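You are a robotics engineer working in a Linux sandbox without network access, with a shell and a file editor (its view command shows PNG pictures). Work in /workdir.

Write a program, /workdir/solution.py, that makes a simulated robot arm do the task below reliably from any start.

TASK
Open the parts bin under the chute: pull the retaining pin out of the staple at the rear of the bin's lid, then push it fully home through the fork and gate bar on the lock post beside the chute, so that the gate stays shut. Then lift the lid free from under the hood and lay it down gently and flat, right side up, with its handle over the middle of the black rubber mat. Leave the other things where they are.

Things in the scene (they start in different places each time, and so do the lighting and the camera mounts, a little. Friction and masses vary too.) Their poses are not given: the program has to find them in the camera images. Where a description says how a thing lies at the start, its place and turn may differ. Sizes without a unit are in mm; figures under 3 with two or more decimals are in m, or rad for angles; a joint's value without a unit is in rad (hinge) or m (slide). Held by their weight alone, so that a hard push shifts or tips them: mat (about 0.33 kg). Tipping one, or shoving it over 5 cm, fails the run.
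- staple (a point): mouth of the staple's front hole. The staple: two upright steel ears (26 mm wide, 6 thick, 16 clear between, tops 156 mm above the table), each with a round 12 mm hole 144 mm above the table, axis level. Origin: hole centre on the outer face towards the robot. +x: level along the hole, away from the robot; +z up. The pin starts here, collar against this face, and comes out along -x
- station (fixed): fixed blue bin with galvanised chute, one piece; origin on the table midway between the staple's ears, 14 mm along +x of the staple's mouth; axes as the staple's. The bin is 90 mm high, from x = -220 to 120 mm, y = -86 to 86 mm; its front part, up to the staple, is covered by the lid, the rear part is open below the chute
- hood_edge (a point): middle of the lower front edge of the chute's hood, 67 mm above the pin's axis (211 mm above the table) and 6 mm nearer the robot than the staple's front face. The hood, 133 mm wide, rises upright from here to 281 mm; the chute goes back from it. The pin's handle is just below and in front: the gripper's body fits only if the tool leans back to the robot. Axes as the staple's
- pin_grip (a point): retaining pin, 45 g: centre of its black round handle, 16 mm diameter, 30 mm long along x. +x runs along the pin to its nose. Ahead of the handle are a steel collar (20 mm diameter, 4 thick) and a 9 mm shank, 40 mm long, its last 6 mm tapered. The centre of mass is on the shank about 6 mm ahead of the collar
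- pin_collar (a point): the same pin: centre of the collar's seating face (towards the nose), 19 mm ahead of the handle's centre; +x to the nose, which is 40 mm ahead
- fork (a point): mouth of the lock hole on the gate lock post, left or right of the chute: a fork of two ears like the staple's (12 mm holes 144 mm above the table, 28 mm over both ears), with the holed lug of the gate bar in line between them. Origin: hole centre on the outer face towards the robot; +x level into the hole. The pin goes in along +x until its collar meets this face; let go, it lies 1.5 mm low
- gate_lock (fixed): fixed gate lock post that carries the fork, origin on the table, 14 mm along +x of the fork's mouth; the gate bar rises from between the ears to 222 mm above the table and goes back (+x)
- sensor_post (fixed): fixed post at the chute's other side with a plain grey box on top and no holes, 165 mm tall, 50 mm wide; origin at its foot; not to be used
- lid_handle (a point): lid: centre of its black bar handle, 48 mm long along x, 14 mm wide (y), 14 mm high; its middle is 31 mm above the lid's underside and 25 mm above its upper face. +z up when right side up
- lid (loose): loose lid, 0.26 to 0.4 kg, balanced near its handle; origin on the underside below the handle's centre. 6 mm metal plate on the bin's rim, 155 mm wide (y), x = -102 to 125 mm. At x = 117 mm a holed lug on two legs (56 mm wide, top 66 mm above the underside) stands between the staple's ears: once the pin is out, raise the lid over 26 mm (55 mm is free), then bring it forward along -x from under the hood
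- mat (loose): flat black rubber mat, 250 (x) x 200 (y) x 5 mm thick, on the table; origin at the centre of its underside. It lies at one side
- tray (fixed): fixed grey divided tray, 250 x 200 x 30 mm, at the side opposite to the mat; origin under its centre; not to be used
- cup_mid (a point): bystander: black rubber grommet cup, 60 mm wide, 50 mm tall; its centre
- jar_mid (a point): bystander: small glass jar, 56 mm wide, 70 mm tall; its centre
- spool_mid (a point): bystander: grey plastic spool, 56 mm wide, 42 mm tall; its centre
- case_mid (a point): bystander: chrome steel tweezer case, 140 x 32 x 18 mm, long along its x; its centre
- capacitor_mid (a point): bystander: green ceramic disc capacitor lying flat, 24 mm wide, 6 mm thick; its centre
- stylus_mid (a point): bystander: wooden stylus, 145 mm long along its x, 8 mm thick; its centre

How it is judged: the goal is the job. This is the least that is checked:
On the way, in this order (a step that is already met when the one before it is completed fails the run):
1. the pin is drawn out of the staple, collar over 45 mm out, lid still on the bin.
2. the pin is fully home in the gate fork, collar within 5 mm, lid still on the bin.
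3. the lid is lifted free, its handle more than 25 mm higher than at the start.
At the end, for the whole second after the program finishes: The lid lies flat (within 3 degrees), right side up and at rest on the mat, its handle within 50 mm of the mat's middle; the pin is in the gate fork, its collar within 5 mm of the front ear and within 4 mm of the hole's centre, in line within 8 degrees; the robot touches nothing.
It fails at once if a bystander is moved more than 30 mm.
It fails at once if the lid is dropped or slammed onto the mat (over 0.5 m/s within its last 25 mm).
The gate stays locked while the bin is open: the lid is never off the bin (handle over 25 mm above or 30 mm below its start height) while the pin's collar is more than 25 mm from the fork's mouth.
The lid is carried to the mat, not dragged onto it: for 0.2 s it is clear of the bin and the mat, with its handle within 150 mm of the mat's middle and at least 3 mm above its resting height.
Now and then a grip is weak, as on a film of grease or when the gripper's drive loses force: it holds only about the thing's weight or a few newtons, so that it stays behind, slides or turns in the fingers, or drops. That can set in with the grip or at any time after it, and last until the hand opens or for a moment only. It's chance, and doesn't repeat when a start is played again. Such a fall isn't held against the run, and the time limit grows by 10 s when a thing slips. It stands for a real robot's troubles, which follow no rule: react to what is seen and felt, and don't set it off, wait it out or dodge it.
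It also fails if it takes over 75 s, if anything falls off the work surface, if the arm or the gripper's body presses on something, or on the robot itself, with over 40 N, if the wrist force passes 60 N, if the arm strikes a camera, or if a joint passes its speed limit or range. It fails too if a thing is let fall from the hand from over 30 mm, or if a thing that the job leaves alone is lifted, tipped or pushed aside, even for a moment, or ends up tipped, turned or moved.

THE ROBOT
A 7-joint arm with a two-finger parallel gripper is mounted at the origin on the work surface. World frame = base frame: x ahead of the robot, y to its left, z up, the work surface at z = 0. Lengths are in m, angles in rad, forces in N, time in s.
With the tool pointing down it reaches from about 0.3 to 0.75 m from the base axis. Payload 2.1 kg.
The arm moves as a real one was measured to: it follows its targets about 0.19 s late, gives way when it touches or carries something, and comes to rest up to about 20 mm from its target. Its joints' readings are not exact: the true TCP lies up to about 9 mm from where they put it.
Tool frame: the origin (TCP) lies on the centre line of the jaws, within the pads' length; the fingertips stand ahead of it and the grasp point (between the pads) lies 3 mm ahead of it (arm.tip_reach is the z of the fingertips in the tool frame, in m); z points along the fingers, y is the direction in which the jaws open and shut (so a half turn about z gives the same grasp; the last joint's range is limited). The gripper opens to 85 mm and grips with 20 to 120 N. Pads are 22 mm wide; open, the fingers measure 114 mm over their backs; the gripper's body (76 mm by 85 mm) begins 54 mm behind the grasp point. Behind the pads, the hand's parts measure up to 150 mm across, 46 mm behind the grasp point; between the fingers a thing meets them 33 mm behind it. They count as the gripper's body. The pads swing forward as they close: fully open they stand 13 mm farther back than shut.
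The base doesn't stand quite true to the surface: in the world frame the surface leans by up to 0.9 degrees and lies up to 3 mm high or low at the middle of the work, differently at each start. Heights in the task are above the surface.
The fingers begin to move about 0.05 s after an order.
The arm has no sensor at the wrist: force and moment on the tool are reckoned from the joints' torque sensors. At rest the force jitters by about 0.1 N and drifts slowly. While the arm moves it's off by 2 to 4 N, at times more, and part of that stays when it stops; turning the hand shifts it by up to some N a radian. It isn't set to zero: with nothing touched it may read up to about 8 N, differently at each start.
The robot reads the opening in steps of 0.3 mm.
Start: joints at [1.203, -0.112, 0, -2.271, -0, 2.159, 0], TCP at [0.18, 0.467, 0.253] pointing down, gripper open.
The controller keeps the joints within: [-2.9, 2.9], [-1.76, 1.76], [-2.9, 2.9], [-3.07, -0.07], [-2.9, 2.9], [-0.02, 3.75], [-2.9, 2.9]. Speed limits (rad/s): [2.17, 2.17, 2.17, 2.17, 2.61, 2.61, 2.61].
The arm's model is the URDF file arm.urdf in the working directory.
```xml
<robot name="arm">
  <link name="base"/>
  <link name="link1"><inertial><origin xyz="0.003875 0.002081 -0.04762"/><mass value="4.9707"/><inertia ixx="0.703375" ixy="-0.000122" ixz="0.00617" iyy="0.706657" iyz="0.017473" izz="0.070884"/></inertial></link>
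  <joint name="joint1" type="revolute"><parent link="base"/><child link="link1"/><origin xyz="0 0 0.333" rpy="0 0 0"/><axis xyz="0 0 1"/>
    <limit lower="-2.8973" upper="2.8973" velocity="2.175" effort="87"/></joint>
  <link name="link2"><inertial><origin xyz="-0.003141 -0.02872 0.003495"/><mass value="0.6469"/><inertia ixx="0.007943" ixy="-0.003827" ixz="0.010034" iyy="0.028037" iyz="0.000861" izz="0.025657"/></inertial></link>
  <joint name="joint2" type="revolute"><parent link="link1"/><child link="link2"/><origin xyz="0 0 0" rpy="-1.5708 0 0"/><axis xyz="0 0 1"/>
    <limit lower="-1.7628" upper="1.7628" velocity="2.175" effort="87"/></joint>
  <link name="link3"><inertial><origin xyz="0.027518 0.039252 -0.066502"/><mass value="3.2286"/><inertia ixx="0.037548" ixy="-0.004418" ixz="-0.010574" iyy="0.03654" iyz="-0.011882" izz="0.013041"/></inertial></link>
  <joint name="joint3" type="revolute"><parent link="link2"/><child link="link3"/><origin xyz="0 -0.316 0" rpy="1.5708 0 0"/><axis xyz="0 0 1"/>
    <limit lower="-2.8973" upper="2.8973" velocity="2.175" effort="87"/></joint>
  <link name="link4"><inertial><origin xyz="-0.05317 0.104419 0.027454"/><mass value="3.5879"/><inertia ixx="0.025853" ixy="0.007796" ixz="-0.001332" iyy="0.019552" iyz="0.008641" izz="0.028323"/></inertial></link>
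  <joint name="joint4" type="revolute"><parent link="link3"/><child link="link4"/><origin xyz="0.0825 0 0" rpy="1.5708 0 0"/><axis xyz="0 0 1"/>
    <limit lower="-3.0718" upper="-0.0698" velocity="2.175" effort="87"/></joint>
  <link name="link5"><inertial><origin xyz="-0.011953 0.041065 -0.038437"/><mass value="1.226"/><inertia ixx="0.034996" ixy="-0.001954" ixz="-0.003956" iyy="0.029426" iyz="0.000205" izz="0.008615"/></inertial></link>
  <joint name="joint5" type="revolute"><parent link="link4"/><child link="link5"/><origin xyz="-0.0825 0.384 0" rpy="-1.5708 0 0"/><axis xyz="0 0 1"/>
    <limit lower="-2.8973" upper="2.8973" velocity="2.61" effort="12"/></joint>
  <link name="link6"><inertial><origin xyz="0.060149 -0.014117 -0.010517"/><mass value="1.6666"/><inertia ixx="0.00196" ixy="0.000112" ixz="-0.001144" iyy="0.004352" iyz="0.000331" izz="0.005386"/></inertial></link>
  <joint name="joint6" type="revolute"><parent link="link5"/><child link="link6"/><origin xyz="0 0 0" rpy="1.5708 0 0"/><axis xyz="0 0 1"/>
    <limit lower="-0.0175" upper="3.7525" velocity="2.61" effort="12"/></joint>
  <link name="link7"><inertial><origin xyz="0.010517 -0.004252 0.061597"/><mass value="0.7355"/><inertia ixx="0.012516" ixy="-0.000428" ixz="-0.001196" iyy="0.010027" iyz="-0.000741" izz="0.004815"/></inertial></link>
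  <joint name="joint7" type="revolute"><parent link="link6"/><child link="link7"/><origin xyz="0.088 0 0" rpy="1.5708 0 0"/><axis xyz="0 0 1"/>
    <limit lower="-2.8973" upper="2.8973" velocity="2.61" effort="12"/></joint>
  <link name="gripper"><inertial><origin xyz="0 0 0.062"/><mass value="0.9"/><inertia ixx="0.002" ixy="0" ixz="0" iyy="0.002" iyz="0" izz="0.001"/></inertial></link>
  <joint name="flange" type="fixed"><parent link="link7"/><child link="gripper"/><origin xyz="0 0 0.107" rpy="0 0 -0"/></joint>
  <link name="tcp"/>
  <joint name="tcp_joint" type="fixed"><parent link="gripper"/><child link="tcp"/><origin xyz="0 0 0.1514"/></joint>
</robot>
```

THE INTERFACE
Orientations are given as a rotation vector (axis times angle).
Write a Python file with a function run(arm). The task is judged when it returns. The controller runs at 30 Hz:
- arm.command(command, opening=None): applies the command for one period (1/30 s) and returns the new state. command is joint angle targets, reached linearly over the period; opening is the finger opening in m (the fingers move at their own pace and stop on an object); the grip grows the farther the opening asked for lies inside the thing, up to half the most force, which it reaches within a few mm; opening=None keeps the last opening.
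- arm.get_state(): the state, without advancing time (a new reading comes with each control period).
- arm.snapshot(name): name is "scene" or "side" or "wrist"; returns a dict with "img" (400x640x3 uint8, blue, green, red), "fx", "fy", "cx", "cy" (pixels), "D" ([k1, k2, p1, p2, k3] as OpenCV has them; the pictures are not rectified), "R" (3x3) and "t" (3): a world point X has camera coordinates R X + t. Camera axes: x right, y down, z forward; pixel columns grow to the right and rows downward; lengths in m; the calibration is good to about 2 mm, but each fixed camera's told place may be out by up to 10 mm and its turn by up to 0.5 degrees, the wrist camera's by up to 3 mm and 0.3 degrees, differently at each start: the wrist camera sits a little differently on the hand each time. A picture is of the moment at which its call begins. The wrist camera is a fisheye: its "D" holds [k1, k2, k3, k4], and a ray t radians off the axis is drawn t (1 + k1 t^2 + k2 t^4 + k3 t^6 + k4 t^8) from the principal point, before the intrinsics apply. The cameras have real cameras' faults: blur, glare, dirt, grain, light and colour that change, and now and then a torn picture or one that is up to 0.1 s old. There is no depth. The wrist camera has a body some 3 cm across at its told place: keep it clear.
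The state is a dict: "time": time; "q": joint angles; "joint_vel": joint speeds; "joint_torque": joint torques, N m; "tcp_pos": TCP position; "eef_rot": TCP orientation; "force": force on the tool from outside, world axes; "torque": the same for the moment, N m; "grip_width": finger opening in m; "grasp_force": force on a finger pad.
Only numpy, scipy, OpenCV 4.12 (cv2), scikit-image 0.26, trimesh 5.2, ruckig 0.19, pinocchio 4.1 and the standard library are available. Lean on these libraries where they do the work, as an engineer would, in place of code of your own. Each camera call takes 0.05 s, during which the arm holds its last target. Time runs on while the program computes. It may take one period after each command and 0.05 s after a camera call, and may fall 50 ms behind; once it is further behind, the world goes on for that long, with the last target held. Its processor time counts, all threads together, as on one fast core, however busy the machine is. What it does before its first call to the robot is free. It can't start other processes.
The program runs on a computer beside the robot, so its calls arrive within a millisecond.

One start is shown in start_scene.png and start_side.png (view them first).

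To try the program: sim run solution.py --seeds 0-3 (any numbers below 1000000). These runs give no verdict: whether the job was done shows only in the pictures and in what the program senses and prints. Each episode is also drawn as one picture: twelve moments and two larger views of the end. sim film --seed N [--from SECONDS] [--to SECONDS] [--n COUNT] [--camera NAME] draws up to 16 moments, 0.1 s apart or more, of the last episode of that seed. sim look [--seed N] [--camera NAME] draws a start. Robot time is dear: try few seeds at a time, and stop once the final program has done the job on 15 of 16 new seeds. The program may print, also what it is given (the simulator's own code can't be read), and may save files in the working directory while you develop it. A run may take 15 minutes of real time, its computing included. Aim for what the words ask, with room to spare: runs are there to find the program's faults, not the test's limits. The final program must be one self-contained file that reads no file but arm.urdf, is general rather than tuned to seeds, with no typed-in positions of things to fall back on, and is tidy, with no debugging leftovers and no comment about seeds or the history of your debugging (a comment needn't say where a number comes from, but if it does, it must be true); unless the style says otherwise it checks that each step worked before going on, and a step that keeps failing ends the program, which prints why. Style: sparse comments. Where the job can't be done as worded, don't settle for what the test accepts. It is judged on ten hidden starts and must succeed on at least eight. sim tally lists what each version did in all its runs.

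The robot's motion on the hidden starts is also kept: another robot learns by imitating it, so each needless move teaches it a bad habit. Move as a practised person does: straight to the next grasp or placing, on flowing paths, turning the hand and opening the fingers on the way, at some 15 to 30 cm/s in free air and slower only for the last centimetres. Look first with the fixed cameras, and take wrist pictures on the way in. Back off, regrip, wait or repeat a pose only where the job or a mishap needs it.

View /workdir/start_scene.png

View /workdir/start_side.png

```bash
cd /workdir; ls -la; sim --help; sim run --help; sim look --help; sim film --help; nproc; python -V
```

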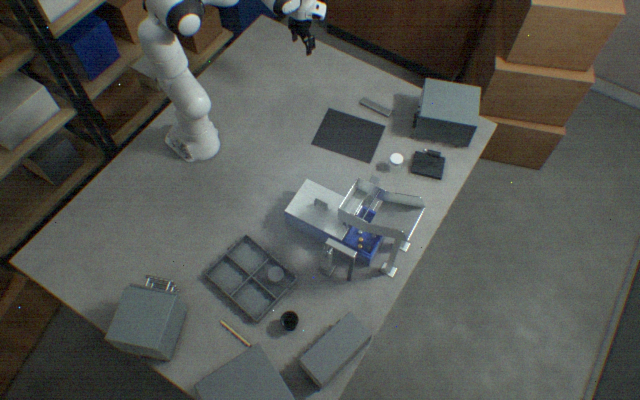

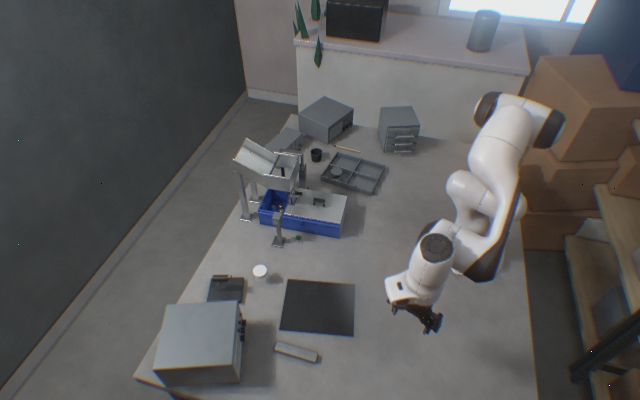

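```text
total 744
drwxr-xr-x  3 agent agent   4096 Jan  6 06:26 .
drwxr-xr-x 23 root  root    4096 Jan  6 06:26 ..
-rw-r--r--  1 agent agent   3563 Jan  1  1970 arm.urdf
drwxr-xr-x  2 agent agent   4096 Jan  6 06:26 pics
-rw-r--r--  1 agent agent 434895 Jan  1  1970 start_scene.png
-rw-r--r--  1 agent agent 306499 Jan  1  1970 start_side.png
usage: sim [-h] {run,look,film,tally} ...

positional arguments:
  {run,look,film,tally}

options:
  -h, --help            show this help message and exit
usage: sim run [-h] [--seeds SEEDS] [--film] program

positional arguments:
  program

options:
  -h, --help     show this help message and exit
  --seeds SEEDS
  --film
usage: sim look [-h] [--seed SEED] [--camera CAMERA]

options:
  -h, --help       show this help message and exit
  --seed SEED
  --camera CAMERA
usage: sim film [-h] [--seed SEED] [--from START] [--to STOP] [--n N]
                [--camera CAMERA]

options:
  -h, --help       show this help message and exit
  --seed SEED
  --from START
  --to STOP
  --n N
  --camera CAMERA
4
Python 3.13.15
```

```bash
cd /workdir; ls pics; sim look --seed 0; sim look --seed 1 --camera wrist; sim look --seed 1 --camera side; ls pics; sim tally; cat arm.urdf | head -5
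```

```bash
cd /workdir; python -c "
import cv2
a=cv2.imread('start_scene.png')[150:300,270:450];b=cv2.imread('start_side.png')[120:270,210:390]
cv2.imwrite('/tmp/z.png',cv2.resize(cv2.hconcat([a,b]),None,fx=5,fy=5,interpolation=cv2.INTER_CUBIC))"
```

View /tmp/z.png

```text
picture: /workdir/pics/look_1.png
picture: /workdir/pics/look_2.png
picture: /workdir/pics/look_3.png
look_1.png
look_2.png
look_3.png
no runs yet
<robot name="arm">
  <link name="base"/>
  <link name="link1"><inertial><origin xyz="0.003875 0.002081 -0.04762"/><mass value="4.9707"/><inertia ixx="0.703375" ixy="-0.000122" ixz="0.00617" iyy="0.706657" iyz="0.017473" izz="0.070884"/></inertial></link>
  <joint name="joint1" type="revolute"><parent link="base"/><child link="link1"/><origin xyz="0 0 0.333" rpy="0 0 0"/><axis xyz="0 0 1"/>
    <limit lower="-2.8973" upper="2.8973" velocity="2.175" effort="87"/></joint>
```

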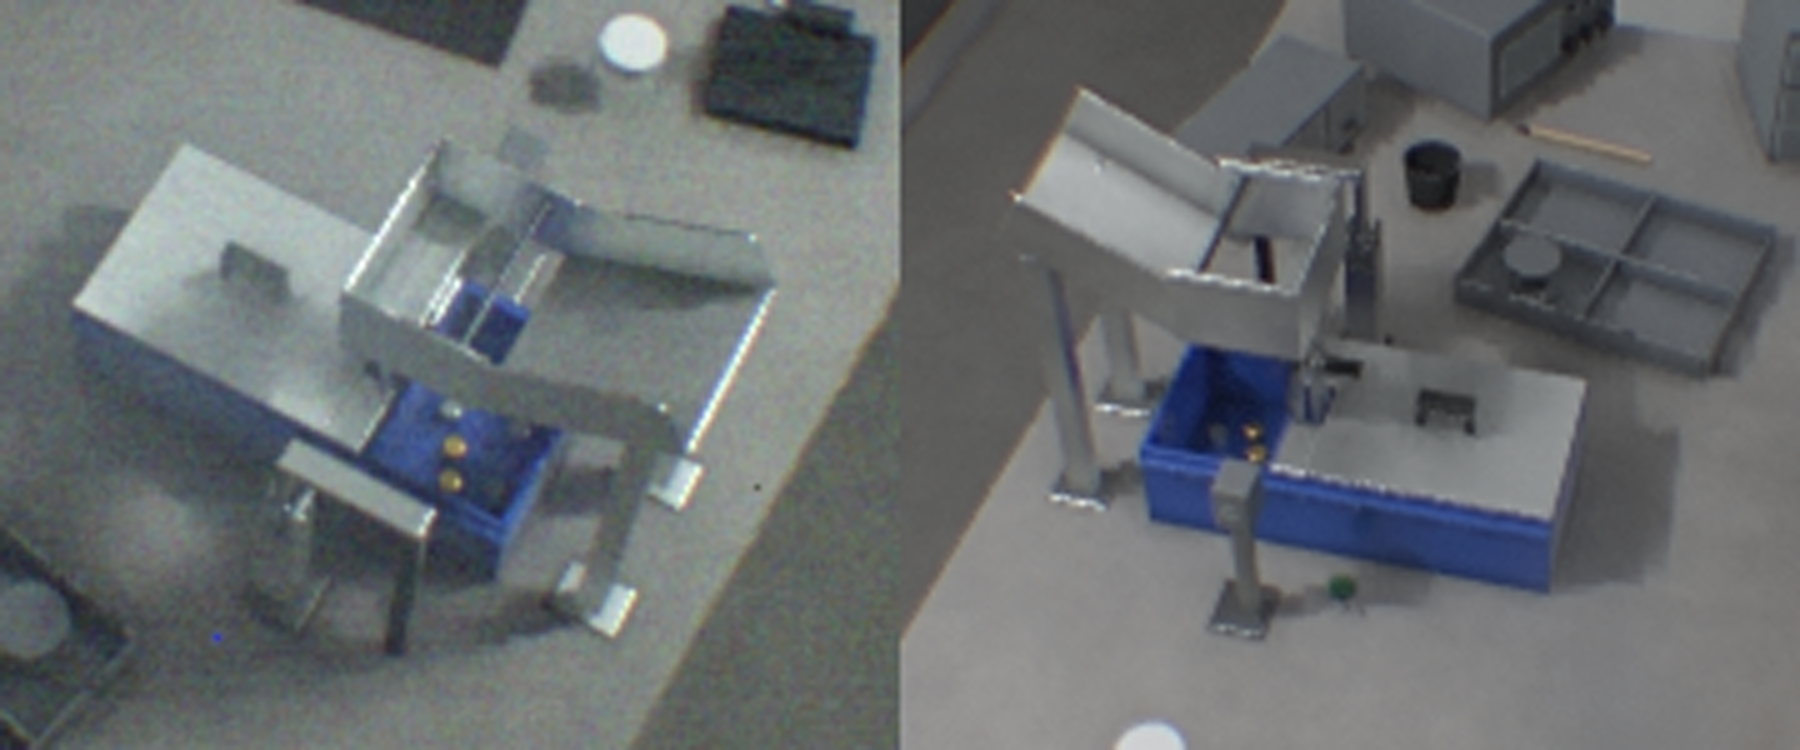

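View /workdir/pics/look_1.png

View /workdir/pics/look_2.png

View /workdir/pics/look_3.png

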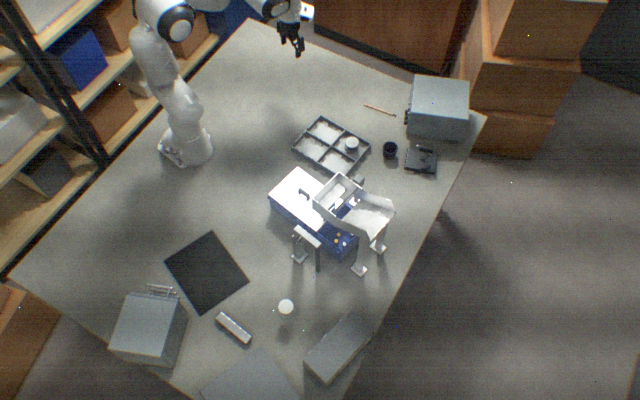

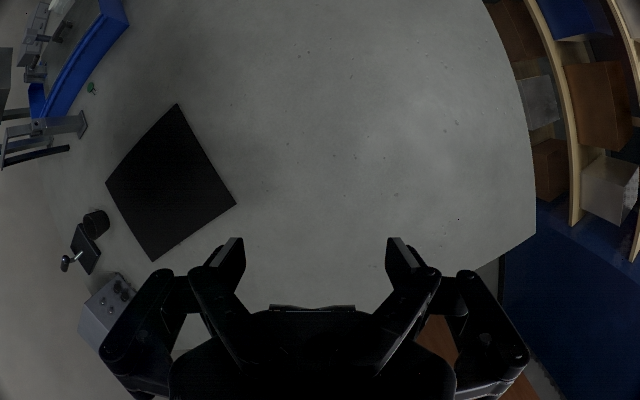

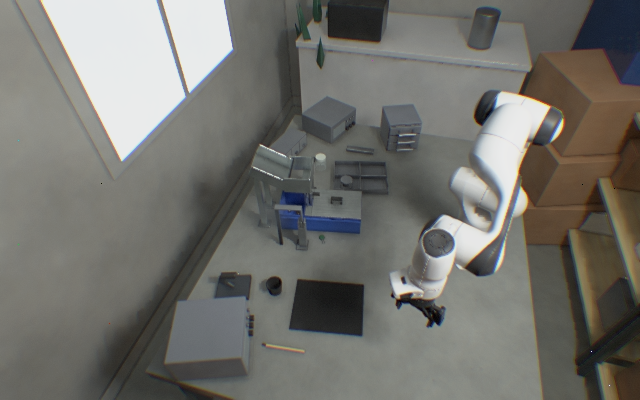

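```bash
cd /workdir; mkdir -p data dev; cat > dev/snap.py <<'E'
import numpy as np, pickle, os, glob
def run(arm):
    s=arm.get_state()
    d={'state':s,'tip':arm.tip_reach}
    for n in ('scene','side','wrist'):
        d[n]=[arm.snapshot(n) for _ in range(2)]
    k=hash(d['scene'][0]['t'].tobytes())%100000
    print('key',k, [a for a in dir(arm) if not a.startswith('_')])
    pickle.dump(d,open(f'data/s_{k}.pkl','wb'))
    np.set_printoptions(precision=4,suppress=True)
    print(s,arm.tip_reach)
    for n in ('scene','side','wrist'):
        c=d[n][0]; print(n,{k:v for k,v in c.items() if k!='img'}, -np.array(c['R']).T@c['t'])
E
time sim run dev/snap.py --seeds 0-1; ls data pics
```

```text
seed 0: ran (1.6 s)
  peaks (forces smoothed over 0.04 s; joint_speed as a share of its limit): {'wrist_N': 0.03, 'joint_speed': 0.0}
  printed:
    key 43546 ['IKError', 'command', 'get_state', 'snapshot', 'tip_reach']
    {'time': 0.0, 'q': array([ 1.203 , -0.1075,  0.    , -2.27  , -0.    ,  2.1592,  0.    ]), 'joint_vel': array([-0.0028, -0.001 , -0.0024,  0.0003,  0.0013,  0.0045,  0.0006]), 'joint_torque': array([  0.5587, -28.46  ,   0.412 ,  23.0549,   0.8162,   2.1073,
            -0.2311]), 'tcp_pos': array([0.1798, 0.4666, 0.2516]), 'eef_rot': array([ 2.5887,  1.7767, -0.0043]), 'force': array([ 1.9164,  2.1386, -3.4837]), 'torque': array([ 0.2683, -0.4683, -0.141 ]), 'grasp_force': 0.0, 'grip_width': 0.08554199999999999} 0.022
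    scene {'fx': 504.72222222222223, 'fy': 504.2555555555556, 'cx': 320.1333333333333, 'cy': 194.96666666666664, 'D': array([0., 0., 0., 0., 0.]), 'R': array([[ 0.8697,  0.4936,  0.0031],
           [ 0.4251, -0.7457, -0.5131],
           [-0.251 ,  0.4475, -0.8583]]), 't': array([-0.4968, -0.1565,  2.0212])} [ 1.0058 -0.776   1.6561]
    side {'fx': 384.0166666666667, 'fy': 384.0166666666667, 'cx': 319.5, 'cy': 199.5, 'D': array([-0.,  0.,  0.,  0.,  0.]), 'R': array([[-0.9522, -0.3052,  0.0145],
           [-0.2297,  0.6837, -0.6927],
           [ 0.2015, -0.6629, -0.7211]]), 't': array([0.5479, 0.2289, 1.5045])} [0.271  1.008  1.2355]
    wrist {'fx': 247.508, 'fy': 247.56799999999998, 'cx': 319.156, 'cy': 197.292, 'D': array([-0.0224,  0.0009, -0.0002, -0.0004]), 'R': array([[-0.9332,  0.3593, -0.0004],
           [ 0.3461,  0.8994,  0.2671],
           [ 0.0964,  0.2491, -0.9637]]), 't': array([-0.0001, -0.5154,  0.2432])} [0.1548 0.403  0.3721]
seed 1: ran (1.6 s)
  peaks (forces smoothed over 0.04 s; joint_speed as a share of its limit): {'wrist_N': 0.05, 'joint_speed': 0.0}
  printed:
    key 55364 ['IKError', 'command', 'get_state', 'snapshot', 'tip_reach']
    {'time': 0.0, 'q': array([ 1.203 , -0.1074,  0.    , -2.27  ,  0.    ,  2.1593, -0.    ]), 'joint_vel': array([-0.0023, -0.0001,  0.0034,  0.0022,  0.0016,  0.002 ,  0.0016]), 'joint_torque': array([  0.35  , -27.0309,   0.2246,  24.0269,   0.5416,   3.0944,
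            -0.2438]), 'tcp_pos': array([0.1798, 0.4666, 0.2516]), 'eef_rot': array([ 2.5886,  1.7767, -0.0043]), 'force': array([-0.1083, -3.1401, -0.928 ]), 'torque': array([-0.1424,  0.0433, -0.1507]), 'grasp_force': 0.0, 'grip_width': 0.08554199999999999} 0.022
    scene {'fx': 504.72222222222223, 'fy': 504.2555555555556, 'cx': 320.1333333333333, 'cy': 194.96666666666664, 'D': array([0., 0., 0., 0., 0.]), 'R': array([[ 0.8722,  0.4892, -0.0045],
           [ 0.4131, -0.7413, -0.529 ],
           [-0.2621,  0.4595, -0.8486]]), 't': array([-0.509 , -0.1513,  1.9975])} [ 1.03   -0.7811  1.6128]
    side {'fx': 384.0166666666667, 'fy': 384.0166666666667, 'cx': 319.5, 'cy': 199.5, 'D': array([-0.,  0.,  0.,  0.,  0.]), 'R': array([[-0.9624, -0.2717, -0.001 ],
           [-0.1946,  0.6917, -0.6954],
           [ 0.1896, -0.6691, -0.7186]]), 't': array([0.5569, 0.2046, 1.5296])} [0.2858 1.0332 1.2419]
    wrist {'fx': 247.508, 'fy': 247.56799999999998, 'cx': 319.156, 'cy': 197.292, 'D': array([-0.0224,  0.0009, -0.0002, -0.0004]), 'R': array([[-0.9332,  0.3593, -0.0004],
           [ 0.3461,  0.8994,  0.2671],
           [ 0.0964,  0.2491, -0.9637]]), 't': array([-0.0001, -0.5154,  0.2432])} [0.1548 0.403  0.372 ]
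2 run
data:
s_43546.pkl
s_55364.pkl

pics:
look_1.png
look_2.png
look_3.png

real	0m5.174s
user	0m0.013s
sys	0m0.017s
```

```bash
cd /workdir; rm data/*; sed -i '/set_printoptions/,$d' dev/snap.py; sim run dev/snap.py --seeds 0-23 > /tmp/o.txt; python - <<'E'
import re,os
t=open('/tmp/o.txt').read()
for s,k in re.findall(r'seed (\d+):.*?key (\d+)',t,re.S): os.rename(f'data/s_{k}.pkl',f'data/start_{s}.pkl')
import pickle,cv2,numpy as np
for n,(y0,y1,x0,x1) in (('scene',(80,350,150,470)),('side',(110,380,150,470))):
    ims=[pickle.load(open(f'data/start_{s}.pkl','rb'))[n][0]['img'][y0:y1,x0:x1] for s in range(24)]
    cv2.imwrite(f'/tmp/{n}.png',cv2.vconcat([cv2.hconcat(ims[i*6:i*6+6]) for i in range(4)]))
d=pickle.load(open('data/start_0.pkl','rb'))
from scipy.spatial.transform import Rotation as Ro
s=d['state'];Rt=Ro.from_rotvec(s['eef_rot']).as_matrix();c=d['wrist'][0]
print(Rt.T@(-c['R'].T@c['t']-s['tcp_pos']), Rt.T@c['R'].T)
E
```

View /tmp/scene.png

View /tmp/side.png

```text
[-0.06866485 -0.00042352 -0.120204  ] [[-3.13217662e-04  9.62773201e-01  2.70310312e-01]
 [-9.99999854e-01 -4.20584660e-04  3.39276820e-04]
 [ 4.40335001e-04 -2.70310166e-01  9.62773193e-01]]
```

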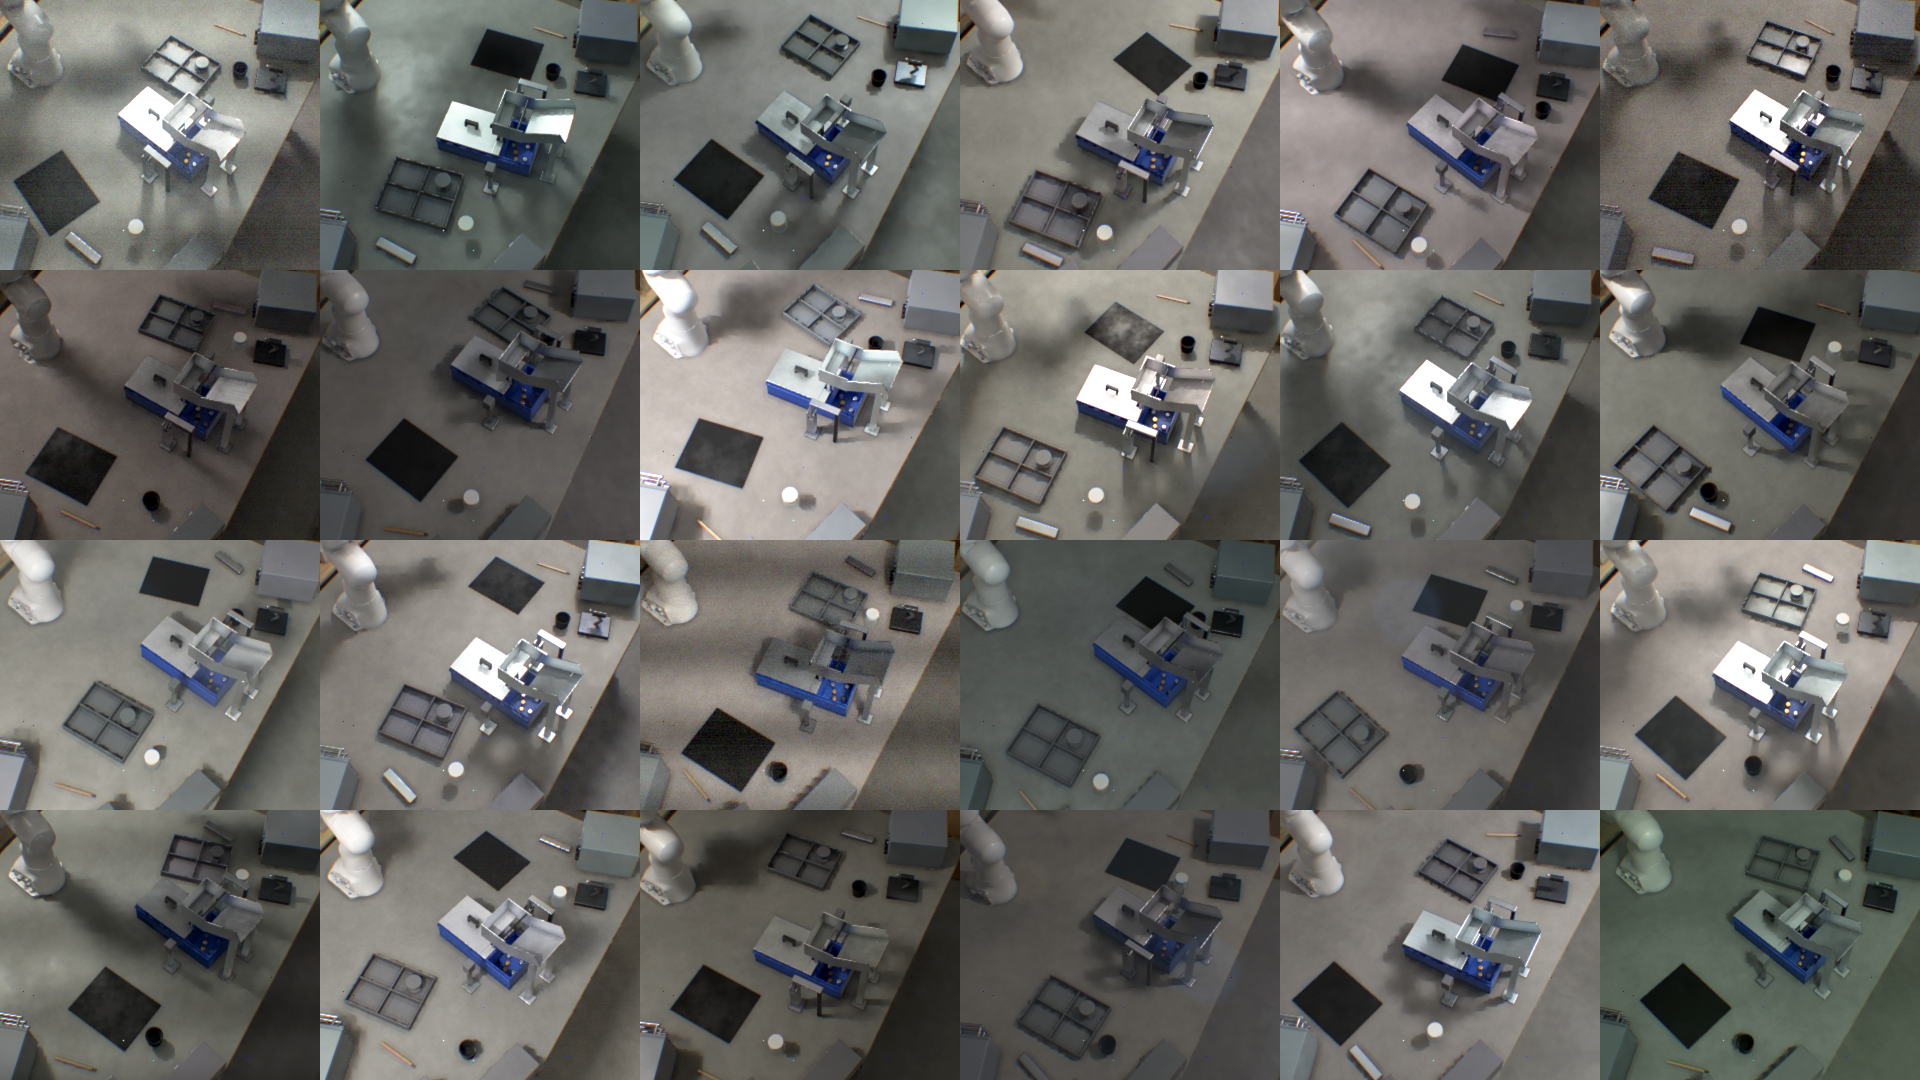

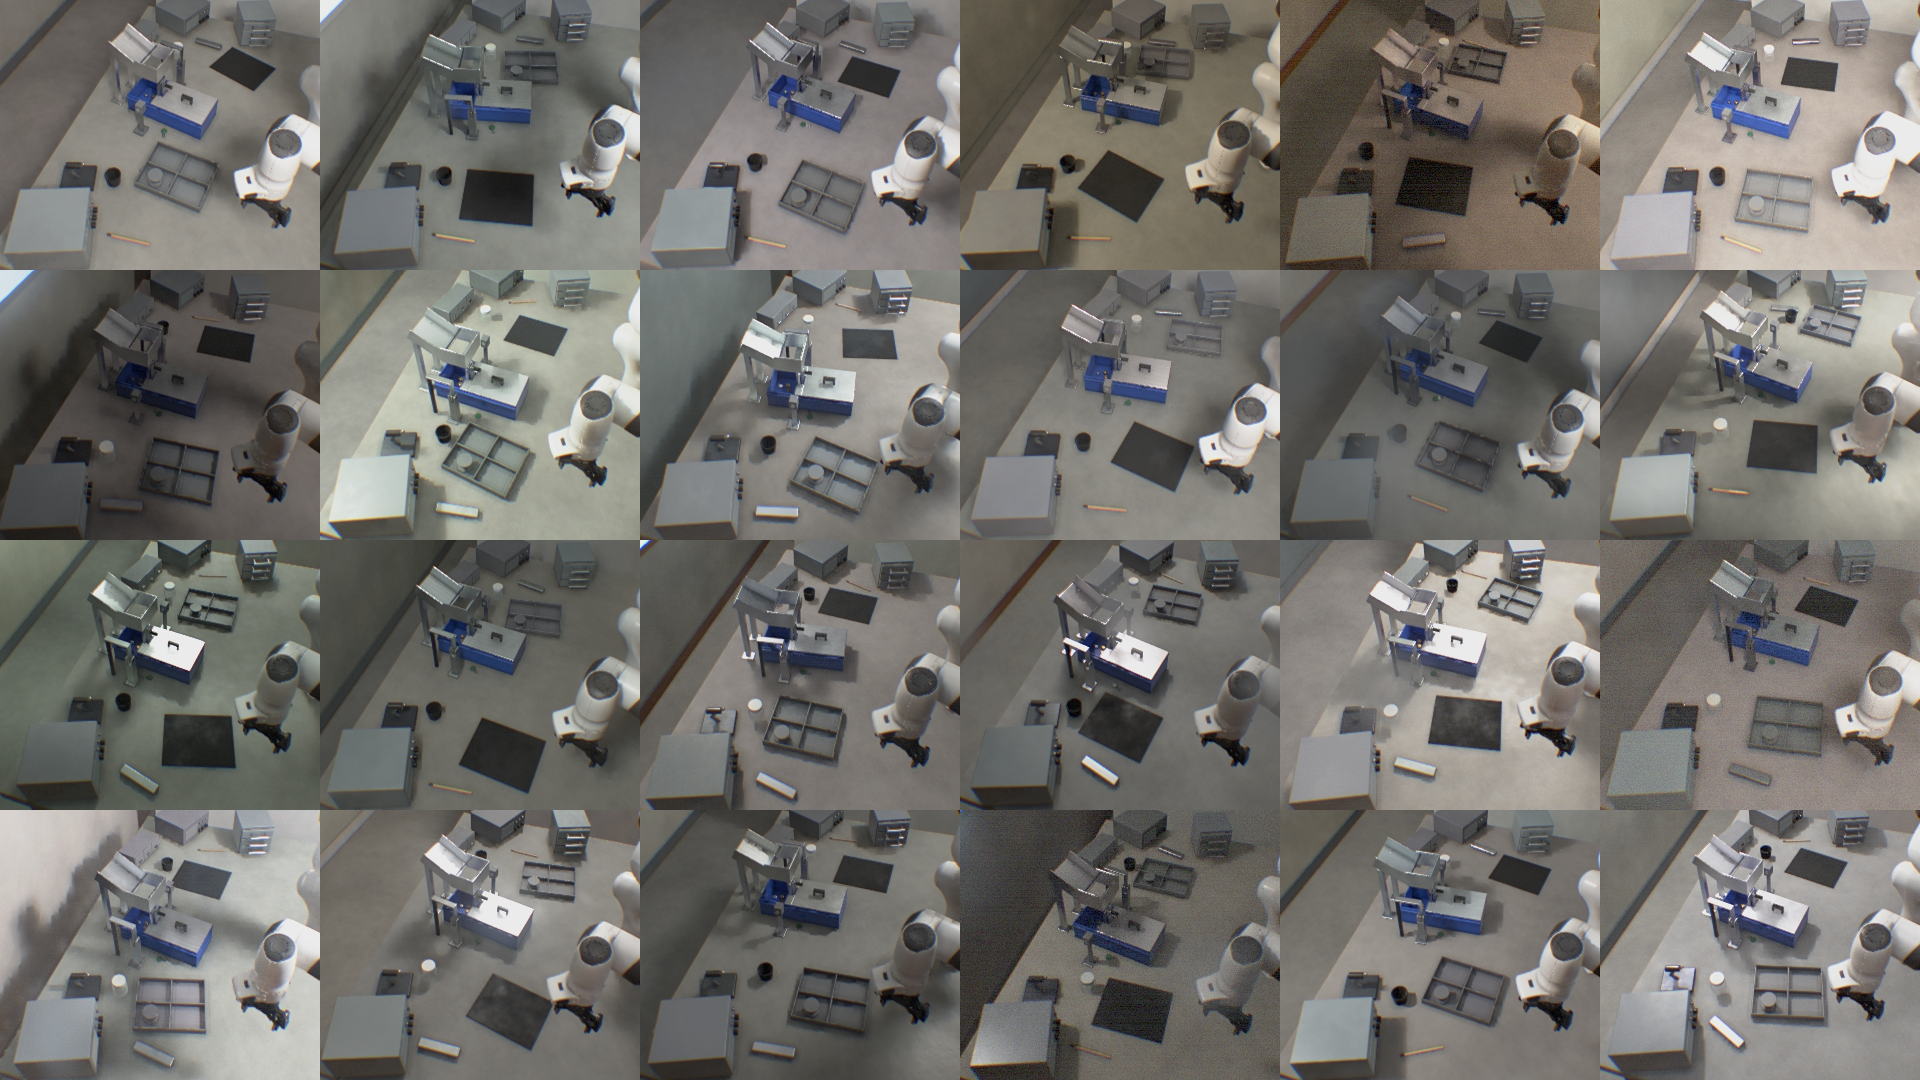

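```bash
cd /workdir; cat > dev/coarse.py <<'E'
import numpy as np, cv2
from scipy.spatial.transform import Rotation
from scipy.optimize import minimize
def project(cam,X):
    c=X@cam['R'].T+cam['t']
    x,y=c[...,0]/c[...,2],c[...,1]/c[...,2]
    if len(cam['D'])==4:
        r=np.hypot(c[...,0],c[...,1])+1e-12; t=np.arctan2(r,c[...,2]); k=cam['D']; t2=t*t
        s=t*(1+t2*(k[0]+t2*(k[1]+t2*(k[2]+t2*k[3]))))/r
        x,y=c[...,0]*s,c[...,1]*s
    return np.stack([cam['fx']*x+cam['cx'],cam['fy']*y+cam['cy']],-1)
def sample(img,uv):
    uv=uv.astype(np.float32); sh=uv.shape[:-1]
    return cv2.remap(img,uv.reshape(-1,sh[-1],2),None,cv2.INTER_LINEAR,borderMode=cv2.BORDER_REPLICATE).reshape(sh)
def place(poses,P):
    poses=np.atleast_2d(poses)
    c,s=np.cos(poses[:,2:3]),np.sin(poses[:,2:3])
    return np.stack([poses[:,:1]+c*P[:,0]-s*P[:,1],poses[:,1:2]+s*P[:,0]+c*P[:,1],0*c+P[:,2]],-1)
def grid(*a): return np.stack(np.meshgrid(*a,indexing='ij'),-1).reshape(-1,len(a))
def blueness(img):
    f=cv2.GaussianBlur(img,(0,0),0.8).astype(np.float32)
    f*=f.mean()/np.median(f[::4,::4].reshape(-1,3),0)
    return np.clip(((f[...,0]-f[...,2])/(f[...,0]+f[...,2]+12)-0.08)/0.2,0,1)
def find_station(cams):
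    maps=[blueness(c['img']) for c in cams]
    L=np.linspace
    terms=[]
    for c in cams:
        side=np.sign((-c['R'].T@c['t'])[1])
        y=[side*.086]
        pos=grid(L(-.212,.112,14),y,[.01,.045,.078])
        neg=np.vstack([grid(L(-.212,.112,14),y,[-.014]),grid(L(-.212,-.02,9),[side*.062],[.096]),grid([-.235],L(-.06,.06,5),[.096]) if side<0 else grid([-.245],L(-.06,.06,5),[0]),grid([-.236] if side<0 else [.136],y,L(.01,.08,6))])
        terms.append((np.vstack([pos,neg]),np.r_[np.ones(len(pos))/len(pos),-np.ones(len(neg))/len(neg)]))
    def score(p): return sum(sample(m,project(c,place(p,P)))@w for c,m,(P,w) in zip(cams,maps,terms))
    G=grid(np.arange(.4,.85,.025),np.arange(-.25,.25,.025),np.arange(-.6,.61,.12))
    p=G[np.argmax(score(G))]
    for st in (.012,.006,.003,.0015):
        G=p+grid(*[np.arange(-2,3)]*3)*[st,st,st*5]; s=score(G); p=G[np.argmax(s)]
    return p,s.max()
E
cat > dev/t1.py <<'E'
import pickle,time,sys; sys.path.insert(0,'dev')
from coarse import *
tiles=[]
for s in range(24):
    d=pickle.load(open(f'data/start_{s}.pkl','rb')); cams=[d['scene'][0],d['side'][0]]
    t=time.time();p,sc=find_station(cams);print(s,p.round(3),round(sc,2),round(time.time()-t,2), 'bearing',np.arctan2(p[1],p[0]).round(3))
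    if s<12:
      for c in cams:
        o=project(c,place(p,np.array([[-.03,0,.1]]))[0])[0].astype(int)-[80,70]
        im=cv2.resize(c['img'][o[1]:o[1]+140,o[0]:o[0]+160],None,fx=2,fy=2)
        for z in (0,.09):
            uv=project(c,place(p,np.array([[-.22,-.086,z],[.12,-.086,z],[.12,.086,z],[-.22,.086,z]]))[0])
            cv2.polylines(im,[((uv-o+.5)*2).astype(np.int32)],True,(0,255,0))
        tiles.append(im)
cv2.imwrite('/tmp/z.png',cv2.vconcat([cv2.hconcat(tiles[i*6:i*6+6]) for i in range(4)]))
E
python dev/t1.py
```

View /tmp/z.png

```text
0 [ 0.615 -0.021 -0.157] 1.05 0.17 bearing -0.033
1 [ 0.64  -0.009  0.24 ] 1.49 0.08 bearing -0.013
2 [ 0.643 -0.035 -0.157] 1.38 0.07 bearing -0.054
3 [ 0.655 -0.058  0.052] 1.23 0.07 bearing -0.088
4 [ 0.644 -0.002 -0.172] 1.46 0.05 bearing -0.002
5 [ 0.683 -0.002 -0.082] 1.54 0.04 bearing -0.002
6 [ 0.633  0.04  -0.045] 1.23 0.03 bearing 0.063
7 [ 0.63   0.075 -0.112] 1.46 0.04 bearing 0.119
8 [0.6   0.054 0.112] 1.17 0.03 bearing 0.091
9 [0.647 0.025 0.112] 1.54 0.04 bearing 0.039
10 [ 0.659 -0.014 -0.112] 1.33 0.06 bearing -0.02
11 [ 0.624 -0.028 -0.18 ] 1.67 0.04 bearing -0.045
12 [ 0.678  0.059 -0.128] 1.66 0.04 bearing 0.087
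13 [ 0.662 -0.022 -0.045] 1.26 0.04 bearing -0.033
14 [0.647 0.003 0.165] 1.28 0.04 bearing 0.005
15 [ 0.635  0.075 -0.188] 1.49 0.04 bearing 0.118
16 [ 0.653  0.028 -0.008] 0.91 0.04 bearing 0.043
17 [ 0.624 -0.056 -0.008] 1.12 0.04 bearing -0.09
18 [ 0.634  0.088 -0.172] 1.54 0.05 bearing 0.139
19 [ 0.615 -0.    -0.165] 1.18 0.05 bearing -0.0
20 [ 0.668 -0.053  0.015] 1.45 0.05 bearing -0.079
21 [ 0.643  0.058 -0.165] 0.99 0.05 bearing 0.091
22 [ 0.657 -0.019  0.052] 1.55 0.05 bearing -0.029
23 [ 0.622  0.041 -0.15 ] 1.46 0.05 bearing 0.067
```

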